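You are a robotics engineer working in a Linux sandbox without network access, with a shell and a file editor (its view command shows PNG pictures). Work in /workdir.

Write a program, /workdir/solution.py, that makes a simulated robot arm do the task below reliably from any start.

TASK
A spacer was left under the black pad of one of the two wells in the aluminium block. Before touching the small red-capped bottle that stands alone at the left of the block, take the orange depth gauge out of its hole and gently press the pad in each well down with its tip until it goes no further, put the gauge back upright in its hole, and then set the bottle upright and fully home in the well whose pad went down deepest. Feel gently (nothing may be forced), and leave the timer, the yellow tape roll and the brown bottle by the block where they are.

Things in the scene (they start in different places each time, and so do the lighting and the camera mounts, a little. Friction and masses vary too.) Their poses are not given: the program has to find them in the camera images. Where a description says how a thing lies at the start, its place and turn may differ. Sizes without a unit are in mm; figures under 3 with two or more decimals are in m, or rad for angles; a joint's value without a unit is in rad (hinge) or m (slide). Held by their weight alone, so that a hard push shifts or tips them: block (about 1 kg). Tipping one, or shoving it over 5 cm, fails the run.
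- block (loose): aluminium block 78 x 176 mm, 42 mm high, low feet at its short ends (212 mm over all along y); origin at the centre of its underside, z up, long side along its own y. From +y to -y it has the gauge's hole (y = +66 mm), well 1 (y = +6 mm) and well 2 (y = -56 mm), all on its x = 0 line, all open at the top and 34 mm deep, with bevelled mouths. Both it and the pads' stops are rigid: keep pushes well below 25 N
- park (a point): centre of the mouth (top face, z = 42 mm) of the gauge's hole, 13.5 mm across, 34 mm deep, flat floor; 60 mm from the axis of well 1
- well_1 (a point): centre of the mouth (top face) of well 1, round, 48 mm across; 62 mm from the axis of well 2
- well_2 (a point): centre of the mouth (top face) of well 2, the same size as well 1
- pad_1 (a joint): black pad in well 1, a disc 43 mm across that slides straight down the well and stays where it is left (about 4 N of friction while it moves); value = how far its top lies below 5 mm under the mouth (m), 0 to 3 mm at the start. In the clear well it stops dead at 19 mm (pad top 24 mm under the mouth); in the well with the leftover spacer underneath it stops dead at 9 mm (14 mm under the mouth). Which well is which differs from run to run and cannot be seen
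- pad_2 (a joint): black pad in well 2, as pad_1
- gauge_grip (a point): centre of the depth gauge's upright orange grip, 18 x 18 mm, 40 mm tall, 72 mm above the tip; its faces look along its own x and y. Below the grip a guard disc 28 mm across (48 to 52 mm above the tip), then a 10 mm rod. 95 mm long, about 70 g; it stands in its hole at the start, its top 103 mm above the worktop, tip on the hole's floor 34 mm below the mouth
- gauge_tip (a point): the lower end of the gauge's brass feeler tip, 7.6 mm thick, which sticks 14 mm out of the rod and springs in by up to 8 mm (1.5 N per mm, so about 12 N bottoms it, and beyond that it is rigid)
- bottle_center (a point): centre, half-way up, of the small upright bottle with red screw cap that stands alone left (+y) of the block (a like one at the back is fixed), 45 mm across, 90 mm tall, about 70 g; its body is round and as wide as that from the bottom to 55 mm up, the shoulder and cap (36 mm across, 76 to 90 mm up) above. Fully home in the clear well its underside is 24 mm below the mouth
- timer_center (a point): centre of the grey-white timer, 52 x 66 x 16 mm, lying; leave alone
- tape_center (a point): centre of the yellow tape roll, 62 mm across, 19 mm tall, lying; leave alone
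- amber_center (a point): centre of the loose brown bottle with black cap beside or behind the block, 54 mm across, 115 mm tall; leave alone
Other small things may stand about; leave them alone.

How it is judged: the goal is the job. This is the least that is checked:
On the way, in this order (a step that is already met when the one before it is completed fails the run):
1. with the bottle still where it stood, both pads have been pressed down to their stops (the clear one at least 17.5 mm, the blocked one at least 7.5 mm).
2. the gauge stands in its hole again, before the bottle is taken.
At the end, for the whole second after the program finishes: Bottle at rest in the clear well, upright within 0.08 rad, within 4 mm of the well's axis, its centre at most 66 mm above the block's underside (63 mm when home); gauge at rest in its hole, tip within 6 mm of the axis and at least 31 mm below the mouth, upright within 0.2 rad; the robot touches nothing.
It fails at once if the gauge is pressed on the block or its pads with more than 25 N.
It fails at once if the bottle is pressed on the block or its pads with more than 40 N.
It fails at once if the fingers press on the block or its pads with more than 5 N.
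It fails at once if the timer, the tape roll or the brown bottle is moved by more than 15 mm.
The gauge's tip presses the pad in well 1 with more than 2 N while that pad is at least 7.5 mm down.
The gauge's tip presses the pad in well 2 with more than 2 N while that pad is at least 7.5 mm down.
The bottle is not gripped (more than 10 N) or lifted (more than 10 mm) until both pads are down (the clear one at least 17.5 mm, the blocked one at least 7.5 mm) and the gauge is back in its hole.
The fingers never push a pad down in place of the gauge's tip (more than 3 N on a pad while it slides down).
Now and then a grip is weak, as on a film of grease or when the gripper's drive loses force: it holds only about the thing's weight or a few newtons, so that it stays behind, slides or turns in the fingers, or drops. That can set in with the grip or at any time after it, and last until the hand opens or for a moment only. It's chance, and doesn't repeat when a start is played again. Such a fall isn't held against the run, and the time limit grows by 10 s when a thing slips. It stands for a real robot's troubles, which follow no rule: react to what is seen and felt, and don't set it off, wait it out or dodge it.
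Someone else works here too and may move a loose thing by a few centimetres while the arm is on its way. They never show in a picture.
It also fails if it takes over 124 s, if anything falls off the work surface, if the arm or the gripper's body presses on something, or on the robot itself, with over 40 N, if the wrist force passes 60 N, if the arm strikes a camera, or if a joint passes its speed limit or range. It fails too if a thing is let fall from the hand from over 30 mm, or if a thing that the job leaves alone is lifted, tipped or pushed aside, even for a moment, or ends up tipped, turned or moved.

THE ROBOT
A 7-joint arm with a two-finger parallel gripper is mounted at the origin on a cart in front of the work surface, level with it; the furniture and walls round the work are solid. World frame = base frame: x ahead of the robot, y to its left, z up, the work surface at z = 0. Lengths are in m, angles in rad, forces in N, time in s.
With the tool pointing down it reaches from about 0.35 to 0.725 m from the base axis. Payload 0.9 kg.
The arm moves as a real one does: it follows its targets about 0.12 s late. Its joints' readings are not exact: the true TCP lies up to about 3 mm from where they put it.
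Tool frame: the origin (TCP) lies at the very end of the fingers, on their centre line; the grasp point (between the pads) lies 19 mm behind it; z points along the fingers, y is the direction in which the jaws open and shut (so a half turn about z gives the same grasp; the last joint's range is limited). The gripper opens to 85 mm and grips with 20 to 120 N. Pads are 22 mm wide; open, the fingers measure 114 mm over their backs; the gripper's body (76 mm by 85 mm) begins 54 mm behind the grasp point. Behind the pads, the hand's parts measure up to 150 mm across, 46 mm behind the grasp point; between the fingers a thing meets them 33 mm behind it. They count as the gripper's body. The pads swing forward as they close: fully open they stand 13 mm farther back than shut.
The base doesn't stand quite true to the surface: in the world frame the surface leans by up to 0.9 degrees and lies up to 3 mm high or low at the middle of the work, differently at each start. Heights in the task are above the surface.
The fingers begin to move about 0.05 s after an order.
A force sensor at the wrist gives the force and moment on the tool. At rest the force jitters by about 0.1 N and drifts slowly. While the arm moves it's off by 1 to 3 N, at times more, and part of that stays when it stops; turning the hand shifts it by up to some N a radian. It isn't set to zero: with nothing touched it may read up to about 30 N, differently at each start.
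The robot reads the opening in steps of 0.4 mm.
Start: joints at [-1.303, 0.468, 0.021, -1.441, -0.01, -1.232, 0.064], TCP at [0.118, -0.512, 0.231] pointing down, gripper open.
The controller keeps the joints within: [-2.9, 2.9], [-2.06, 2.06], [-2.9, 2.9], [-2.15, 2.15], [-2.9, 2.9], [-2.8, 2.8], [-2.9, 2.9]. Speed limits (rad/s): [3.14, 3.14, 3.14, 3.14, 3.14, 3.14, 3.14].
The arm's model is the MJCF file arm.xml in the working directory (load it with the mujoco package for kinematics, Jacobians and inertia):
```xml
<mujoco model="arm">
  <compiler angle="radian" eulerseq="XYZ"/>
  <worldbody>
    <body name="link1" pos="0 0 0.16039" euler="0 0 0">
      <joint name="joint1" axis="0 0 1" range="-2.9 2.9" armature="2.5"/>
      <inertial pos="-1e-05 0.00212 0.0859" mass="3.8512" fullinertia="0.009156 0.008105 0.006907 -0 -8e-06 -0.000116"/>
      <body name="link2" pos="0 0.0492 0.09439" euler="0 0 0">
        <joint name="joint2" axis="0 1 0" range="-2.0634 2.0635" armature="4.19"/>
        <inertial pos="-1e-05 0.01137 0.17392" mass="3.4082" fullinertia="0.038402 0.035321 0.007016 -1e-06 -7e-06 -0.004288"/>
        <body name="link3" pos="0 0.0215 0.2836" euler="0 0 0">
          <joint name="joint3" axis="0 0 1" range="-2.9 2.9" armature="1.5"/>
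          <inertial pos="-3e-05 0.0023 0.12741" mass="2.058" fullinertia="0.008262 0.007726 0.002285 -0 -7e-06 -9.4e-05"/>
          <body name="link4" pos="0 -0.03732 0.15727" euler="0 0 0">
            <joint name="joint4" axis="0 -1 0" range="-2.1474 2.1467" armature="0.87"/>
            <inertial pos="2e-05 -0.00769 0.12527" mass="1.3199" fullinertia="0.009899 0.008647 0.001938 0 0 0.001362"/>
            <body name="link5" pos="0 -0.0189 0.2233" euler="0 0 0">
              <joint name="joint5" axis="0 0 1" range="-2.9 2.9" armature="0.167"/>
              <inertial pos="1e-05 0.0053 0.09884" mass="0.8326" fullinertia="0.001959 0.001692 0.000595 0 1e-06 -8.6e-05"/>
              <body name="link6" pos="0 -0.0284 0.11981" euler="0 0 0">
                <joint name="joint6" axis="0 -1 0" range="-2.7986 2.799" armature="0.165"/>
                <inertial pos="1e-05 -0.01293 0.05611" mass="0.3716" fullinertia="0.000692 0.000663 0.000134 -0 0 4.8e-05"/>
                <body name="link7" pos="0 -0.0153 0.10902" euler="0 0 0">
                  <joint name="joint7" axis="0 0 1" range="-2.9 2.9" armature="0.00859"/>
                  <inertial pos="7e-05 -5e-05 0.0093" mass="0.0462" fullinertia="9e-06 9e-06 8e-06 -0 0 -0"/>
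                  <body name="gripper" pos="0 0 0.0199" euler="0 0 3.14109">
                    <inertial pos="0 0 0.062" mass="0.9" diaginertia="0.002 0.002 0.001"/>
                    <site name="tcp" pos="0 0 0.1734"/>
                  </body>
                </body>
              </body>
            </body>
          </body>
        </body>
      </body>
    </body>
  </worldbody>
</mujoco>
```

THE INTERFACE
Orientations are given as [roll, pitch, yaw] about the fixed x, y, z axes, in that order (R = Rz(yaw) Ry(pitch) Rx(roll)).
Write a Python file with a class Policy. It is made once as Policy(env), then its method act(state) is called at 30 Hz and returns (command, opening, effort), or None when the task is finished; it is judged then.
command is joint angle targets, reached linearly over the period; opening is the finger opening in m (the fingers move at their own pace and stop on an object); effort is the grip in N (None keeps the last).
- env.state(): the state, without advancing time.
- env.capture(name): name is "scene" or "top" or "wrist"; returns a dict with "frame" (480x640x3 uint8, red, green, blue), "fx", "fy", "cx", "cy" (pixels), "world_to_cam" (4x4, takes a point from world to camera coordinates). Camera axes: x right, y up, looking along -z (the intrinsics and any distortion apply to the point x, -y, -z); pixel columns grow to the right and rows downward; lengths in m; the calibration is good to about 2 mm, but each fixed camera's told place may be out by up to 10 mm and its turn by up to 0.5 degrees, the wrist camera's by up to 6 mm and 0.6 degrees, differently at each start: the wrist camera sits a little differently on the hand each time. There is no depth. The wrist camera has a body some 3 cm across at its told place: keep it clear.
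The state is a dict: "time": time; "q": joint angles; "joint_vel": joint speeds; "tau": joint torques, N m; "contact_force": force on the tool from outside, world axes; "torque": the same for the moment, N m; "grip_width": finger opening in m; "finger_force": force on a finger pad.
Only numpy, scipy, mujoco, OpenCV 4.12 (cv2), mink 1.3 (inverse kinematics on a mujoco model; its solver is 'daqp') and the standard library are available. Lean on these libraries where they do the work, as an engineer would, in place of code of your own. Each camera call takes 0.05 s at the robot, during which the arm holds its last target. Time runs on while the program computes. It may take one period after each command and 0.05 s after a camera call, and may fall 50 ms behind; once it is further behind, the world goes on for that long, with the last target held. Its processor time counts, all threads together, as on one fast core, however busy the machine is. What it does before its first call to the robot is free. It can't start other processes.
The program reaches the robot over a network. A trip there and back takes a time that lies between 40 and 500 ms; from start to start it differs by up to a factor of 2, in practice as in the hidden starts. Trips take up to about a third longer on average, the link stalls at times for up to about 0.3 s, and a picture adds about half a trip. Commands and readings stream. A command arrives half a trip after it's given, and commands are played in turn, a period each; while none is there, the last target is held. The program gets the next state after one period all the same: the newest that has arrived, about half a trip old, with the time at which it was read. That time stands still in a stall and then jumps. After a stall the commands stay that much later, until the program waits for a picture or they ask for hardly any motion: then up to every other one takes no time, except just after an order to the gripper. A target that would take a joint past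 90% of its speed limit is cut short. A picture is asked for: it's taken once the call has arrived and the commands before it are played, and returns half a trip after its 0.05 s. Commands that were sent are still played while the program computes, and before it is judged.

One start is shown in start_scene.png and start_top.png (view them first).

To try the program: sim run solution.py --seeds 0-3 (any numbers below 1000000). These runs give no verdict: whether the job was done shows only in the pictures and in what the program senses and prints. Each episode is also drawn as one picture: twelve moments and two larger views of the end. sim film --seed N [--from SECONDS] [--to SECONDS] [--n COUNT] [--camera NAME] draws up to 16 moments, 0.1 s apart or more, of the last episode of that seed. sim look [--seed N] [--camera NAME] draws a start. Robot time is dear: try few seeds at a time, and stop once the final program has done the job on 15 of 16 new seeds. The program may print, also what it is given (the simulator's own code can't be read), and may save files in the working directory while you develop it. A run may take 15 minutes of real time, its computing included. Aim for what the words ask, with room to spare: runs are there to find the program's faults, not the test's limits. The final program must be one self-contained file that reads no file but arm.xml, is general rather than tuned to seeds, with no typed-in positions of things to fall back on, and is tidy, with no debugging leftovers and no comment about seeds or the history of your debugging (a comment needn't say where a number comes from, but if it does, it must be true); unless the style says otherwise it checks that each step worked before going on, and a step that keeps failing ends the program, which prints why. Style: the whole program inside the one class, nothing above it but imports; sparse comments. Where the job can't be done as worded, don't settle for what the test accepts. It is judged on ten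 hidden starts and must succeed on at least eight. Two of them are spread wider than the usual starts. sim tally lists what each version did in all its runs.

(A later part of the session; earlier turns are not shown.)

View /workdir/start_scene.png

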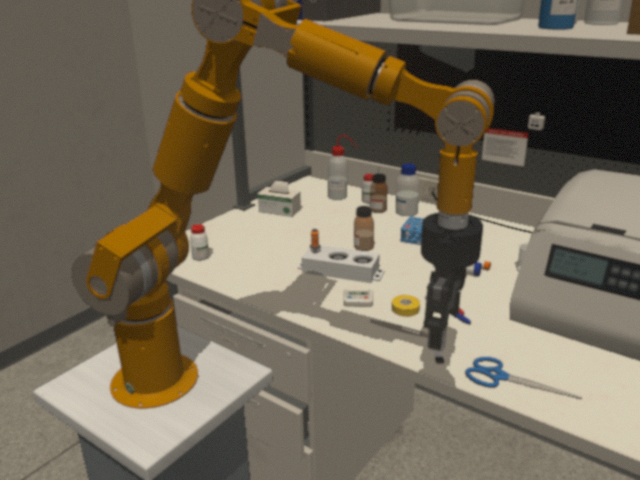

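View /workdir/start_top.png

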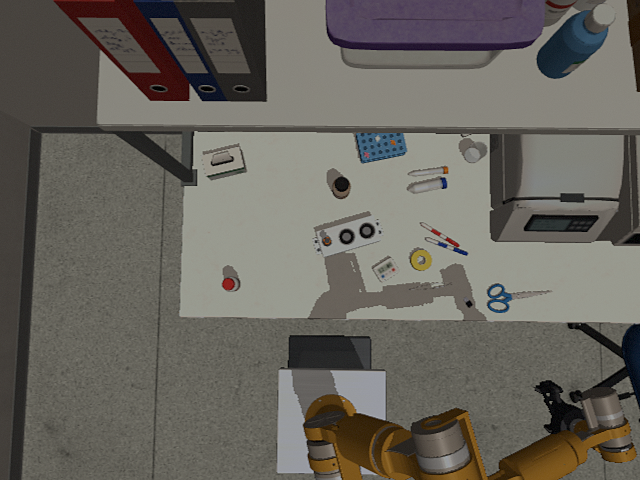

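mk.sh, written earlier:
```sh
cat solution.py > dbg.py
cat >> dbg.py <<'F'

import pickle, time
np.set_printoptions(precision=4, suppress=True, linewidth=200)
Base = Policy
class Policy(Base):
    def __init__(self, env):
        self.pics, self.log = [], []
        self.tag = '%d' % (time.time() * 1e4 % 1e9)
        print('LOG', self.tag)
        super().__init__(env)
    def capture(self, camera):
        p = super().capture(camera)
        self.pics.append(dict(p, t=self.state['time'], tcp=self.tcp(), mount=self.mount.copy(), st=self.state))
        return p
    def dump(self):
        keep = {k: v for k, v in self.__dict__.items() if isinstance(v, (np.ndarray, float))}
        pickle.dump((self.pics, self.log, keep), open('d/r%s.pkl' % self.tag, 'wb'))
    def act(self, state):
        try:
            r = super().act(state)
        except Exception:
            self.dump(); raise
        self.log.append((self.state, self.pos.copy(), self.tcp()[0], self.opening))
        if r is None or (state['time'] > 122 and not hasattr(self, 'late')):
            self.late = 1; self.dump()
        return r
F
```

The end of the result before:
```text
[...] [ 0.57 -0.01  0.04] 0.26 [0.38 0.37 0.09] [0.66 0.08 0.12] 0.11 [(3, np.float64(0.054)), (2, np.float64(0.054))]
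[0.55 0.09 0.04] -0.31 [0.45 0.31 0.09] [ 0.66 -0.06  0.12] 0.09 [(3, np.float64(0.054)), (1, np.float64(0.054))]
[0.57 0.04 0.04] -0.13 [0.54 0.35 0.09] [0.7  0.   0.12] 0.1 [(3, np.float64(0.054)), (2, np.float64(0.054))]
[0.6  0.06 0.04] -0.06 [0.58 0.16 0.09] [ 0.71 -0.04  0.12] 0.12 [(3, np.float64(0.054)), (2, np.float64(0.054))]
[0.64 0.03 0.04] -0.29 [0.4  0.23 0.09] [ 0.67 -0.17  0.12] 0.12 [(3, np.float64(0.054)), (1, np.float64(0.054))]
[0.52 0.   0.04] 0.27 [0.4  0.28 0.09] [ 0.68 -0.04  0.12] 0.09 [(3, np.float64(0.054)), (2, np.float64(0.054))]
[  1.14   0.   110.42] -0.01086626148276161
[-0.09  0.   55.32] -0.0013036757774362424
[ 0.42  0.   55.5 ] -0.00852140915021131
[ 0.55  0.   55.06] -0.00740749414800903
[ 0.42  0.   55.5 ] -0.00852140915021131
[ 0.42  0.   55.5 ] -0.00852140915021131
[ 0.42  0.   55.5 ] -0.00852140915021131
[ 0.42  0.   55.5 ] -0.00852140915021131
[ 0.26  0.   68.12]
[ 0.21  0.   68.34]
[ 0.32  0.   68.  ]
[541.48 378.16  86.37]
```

```bash
cd /workdir; sh mk.sh; sim run dbg.py --seeds 4-7
```

```text
seed 4: ran (129.01 s, 0.26 s of it while the program computed)
  peaks (forces smoothed over 0.04 s; joint_speed as a share of its limit): {'wrist_N': 11.56, 'joint_speed': 0.45}
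  printed:
    LOG 159545727
     cal [ 1.332   1.5022 -0.5412] [502.4964  73.4671  35.5397 484.6697  14.0863  37.6108] [0.68  0.084 0.115]
      13.6 top [ 1.2 -0.6 61. ] 0.31
      19.5 gauge [25.3  0.  49.4] -0.234
      21.6 gauge [-1.4  0.  57.8] 0.009
      28.6 feel 9.5 depth 33.1 [-0.7 -1.3  9.4]
    Pad 1 stops 26.8 mm under the mouth
      30.7 gauge [ 1.6  0.  57.2] -0.024
      32.9 gauge [ 1.6  0.  57.3] -0.025
      38.3 feel 9.0 depth 22.1 [0.3 0.5 9. ]
    Pad 2 stops 16.1 mm under the mouth
      40.2 gauge [ 4.3  0.  58. ] -0.056
      43.3 gauge [29.6  0.  48.8] -0.287
      47.3 feel 7.1 depth 6.5 [1.9 0.1 7.1]
    47.3 s: the gauge did not reach the floor of its hole; trying again
      48.8 gauge [-2.3  0.  58.9] 0.024
    51.6 s: the block has moved; trying again
      55.3 gauge [-2.   0.  58.1] 0.024
    57.6 s: the block has moved; trying again
      61.2 gauge [22.4  0.  51.1] -0.199
      63.9 gauge [-2.2  0.  58.4] 0.025
      69.9 feel 0.3 depth 37.8 [-0.5  0.2  0.8]
    69.9 s: the gauge did not reach the floor of its hole; trying again
      72.6 gauge [20.2  0.  52.4] -0.182
      74.0 gauge [20.1  0.  52.2] -0.179
      77.6 feel 7.9 depth 6.6 [ 0.5 -0.8  7.8]
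    77.6 s: the gauge did not reach the floor of its hole; trying again
      79.2 gauge [-1.5  0.  58. ] 0.013
      80.8 gauge [-1.4  0.  57.6] 0.013
      86.3 feel 0.7 depth 37.5 [ 0.1 -0.   1.1]
    86.3 s: the gauge did not reach the floor of its hole; trying again
      89.0 gauge [-1.1  0.  57.5] 0.01
      90.2 gauge [-1.1  0.  57.6] 0.009
      95.9 feel 1.8 depth 37.9 [-0.5 -0.5  1.9]
      99.4 top [ 2.4  0.3 61. ] 0.32
      102.5 cap-pad [-52.  231.6  67.7]
      108.1 bottle [ 0.5  0.  71. ]
      113.7 bottle [ 0.5  0.  71. ]
      118.0 feel 0.0 depth 6.3 [ 0.  -0.1  0.1]
      121.2 feel 0.3 depth 22.4 [ 0.2 -0.5  0.3]
      125.1 feel 4.8 depth 27.5 [-1.4 -1.5  6.1]
      127.4 cap-pad [-0.7 -0.1 86.7]
    Done: the bottle is home in well 1
seed 5: ran (91.91 s, 0.18 s of it while the program computed)
  peaks (forces smoothed over 0.04 s; joint_speed as a share of its limit): {'wrist_N': 12.06, 'joint_speed': 0.41}
  printed:
    LOG 159546069
     cal [3.0238 3.7281 1.3575] [604.3546  43.821   33.6883 594.625  -17.4163  32.2436] [ 0.686 -0.006  0.115]
      14.8 top [-0.6 -0.6 61. ] -0.01
      20.8 gauge [-1.2  0.  56.5] 0.005
      23.0 gauge [-1.2  0.  56.5] 0.005
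      28.8 feel 9.3 depth 21.6 [-1.7 -0.3  9.3]
    Pad 1 stops 15.4 mm under the mouth
      30.8 gauge [-1.3  0.  56.4] 0.005
      33.1 gauge [-1.3  0.  56.6] 0.003
      41.7 feel 9.6 depth 32.7 [-1.3  2.4  9.5]
    Pad 2 stops 26.3 mm under the mouth
      44.0 gauge [-1.2  0.  56.5] 0.004
      47.1 gauge [-1.2  0.  56.6] 0.003
      53.7 feel 4.8 depth 37.7 [-0.8 -0.3  4.9]
      58.3 top [ 1.5 -1.3 61. ] -0.01
      61.8 cap-pad [-189.6  279.4   71.8]
      67.9 bottle [ 0.2  0.  71.5]
      74.0 bottle [ 0.1  0.  71.8]
      78.8 feel 0.1 depth 6.4 [-0.1 -0.3  0. ]
      82.4 feel 0.5 depth 22.3 [-0.1 -1.6  0.6]
      86.4 feel 4.8 depth 27.5 [-0.3  0.6  5.6]
      90.3 cap-pad [ 0.3  0.7 86.8]
    Done: the bottle is home in well 2
seed 6: ran (78.77 s, 0.18 s of it while the program computed)
  peaks (forces smoothed over 0.04 s; joint_speed as a share of its limit): {'wrist_N': 15.11, 'joint_speed': 0.49}
  printed:
    LOG 159543983
     cal [ 2.7843 -2.0417  7.2638] [499.6284 -35.4688  36.8054 494.1365 -97.2461  34.6503] [ 0.67  -0.032  0.115]
      12.5 top [ 0.9 -0.5 61. ] -0.32
      18.3 gauge [-1.1  0.  56.5] 0.005
      20.4 gauge [-1.2  0.  56.5] 0.006
      24.8 feel 9.5 depth 21.7 [-1.7  0.7  9.6]
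    Pad 1 stops 15.4 mm under the mouth
      26.5 gauge [-1.2  0.  56.5] 0.006
      28.5 gauge [-1.2  0.  56.5] 0.006
      34.2 feel 9.5 depth 31.6 [-2.2 -0.5  9.6]
    Pad 2 stops 25.3 mm under the mouth
      36.2 gauge [-1.2  0.  56.5] 0.006
      39.0 gauge [-1.2  0.  56.5] 0.006
      44.1 feel 3.8 depth 37.6 [-0.5 -0.3  4. ]
      48.5 top [ 1.5 -0.4 61. ] -0.32
      52.4 cap-pad [-91.8 494.5  70.9]
      57.5 bottle [ 1.   0.  73.9]
      65.0 bottle [ 1.  0. 74.]
      69.3 feel 0.0 depth 5.6 [ 0.1 -0.1  0. ]
      72.0 feel 0.4 depth 21.7 [ 0.4 -1.4  0.4]
      75.2 feel 3.5 depth 26.1 [ 0.5 -1.4  4.4]
      77.2 cap-pad [ 0.8 -0.1 86.9]
    Done: the bottle is home in well 2
seed 7: ran (84.84 s, 0.22 s of it while the program computed)
  peaks (forces smoothed over 0.04 s; joint_speed as a share of its limit): {'wrist_N': 9.96, 'joint_speed': 0.4}
  printed:
    LOG 159543464
     cal [ 0.3069 -1.04    3.8541] [567.1531 165.8528  37.9107 557.3719 104.6215  37.1938] [0.68  0.038 0.115]
      14.5 top [ 0.  -0.9 61. ] -0.32
      20.5 gauge [-0.9  0.  56.7] 0.004
      22.6 gauge [-0.9  0.  56.8] 0.003
      28.2 feel 9.5 depth 22.6 [-1.4 -0.7  9.7]
    Pad 1 stops 16.2 mm under the mouth
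      30.1 gauge [-0.8  0.  56.7] 0.003
      32.3 gauge [-0.8  0.  56.7] 0.003
      39.5 feel 9.3 depth 33.3 [-0.   0.4  9.4]
    Pad 2 stops 27.1 mm under the mouth
      41.7 gauge [-0.8  0.  56.7] 0.003
      44.7 gauge [-0.9  0.  56.7] 0.004
      50.7 feel 3.9 depth 37.6 [-0.8 -0.3  4. ]
      55.4 top [-0.7 -1.6 61. ] -0.32
      57.9 cap-pad [ 23.  229.7  71.7]
      63.8 bottle [-0.3  0.  72.5]
      69.2 bottle [-0.3  0.  72.6]
      73.7 feel 0.0 depth 6.4 [-0.2 -0.  -0. ]
      76.9 feel 0.2 depth 22.3 [-0.3 -0.   0.3]
      80.8 feel 4.5 depth 27.6 [-0.7 -1.3  5.3]
      83.3 cap-pad [-0.1 -2.1 86.3]
    Done: the bottle is home in well 2
seed 4 drawn, picture: /workdir/pics/film_8_4.png
seed 5 drawn, picture: /workdir/pics/film_8_5.png
seed 6 drawn, picture: /workdir/pics/film_8_6.png
seed 7 drawn, picture: /workdir/pics/film_8_7.png
4 run
```

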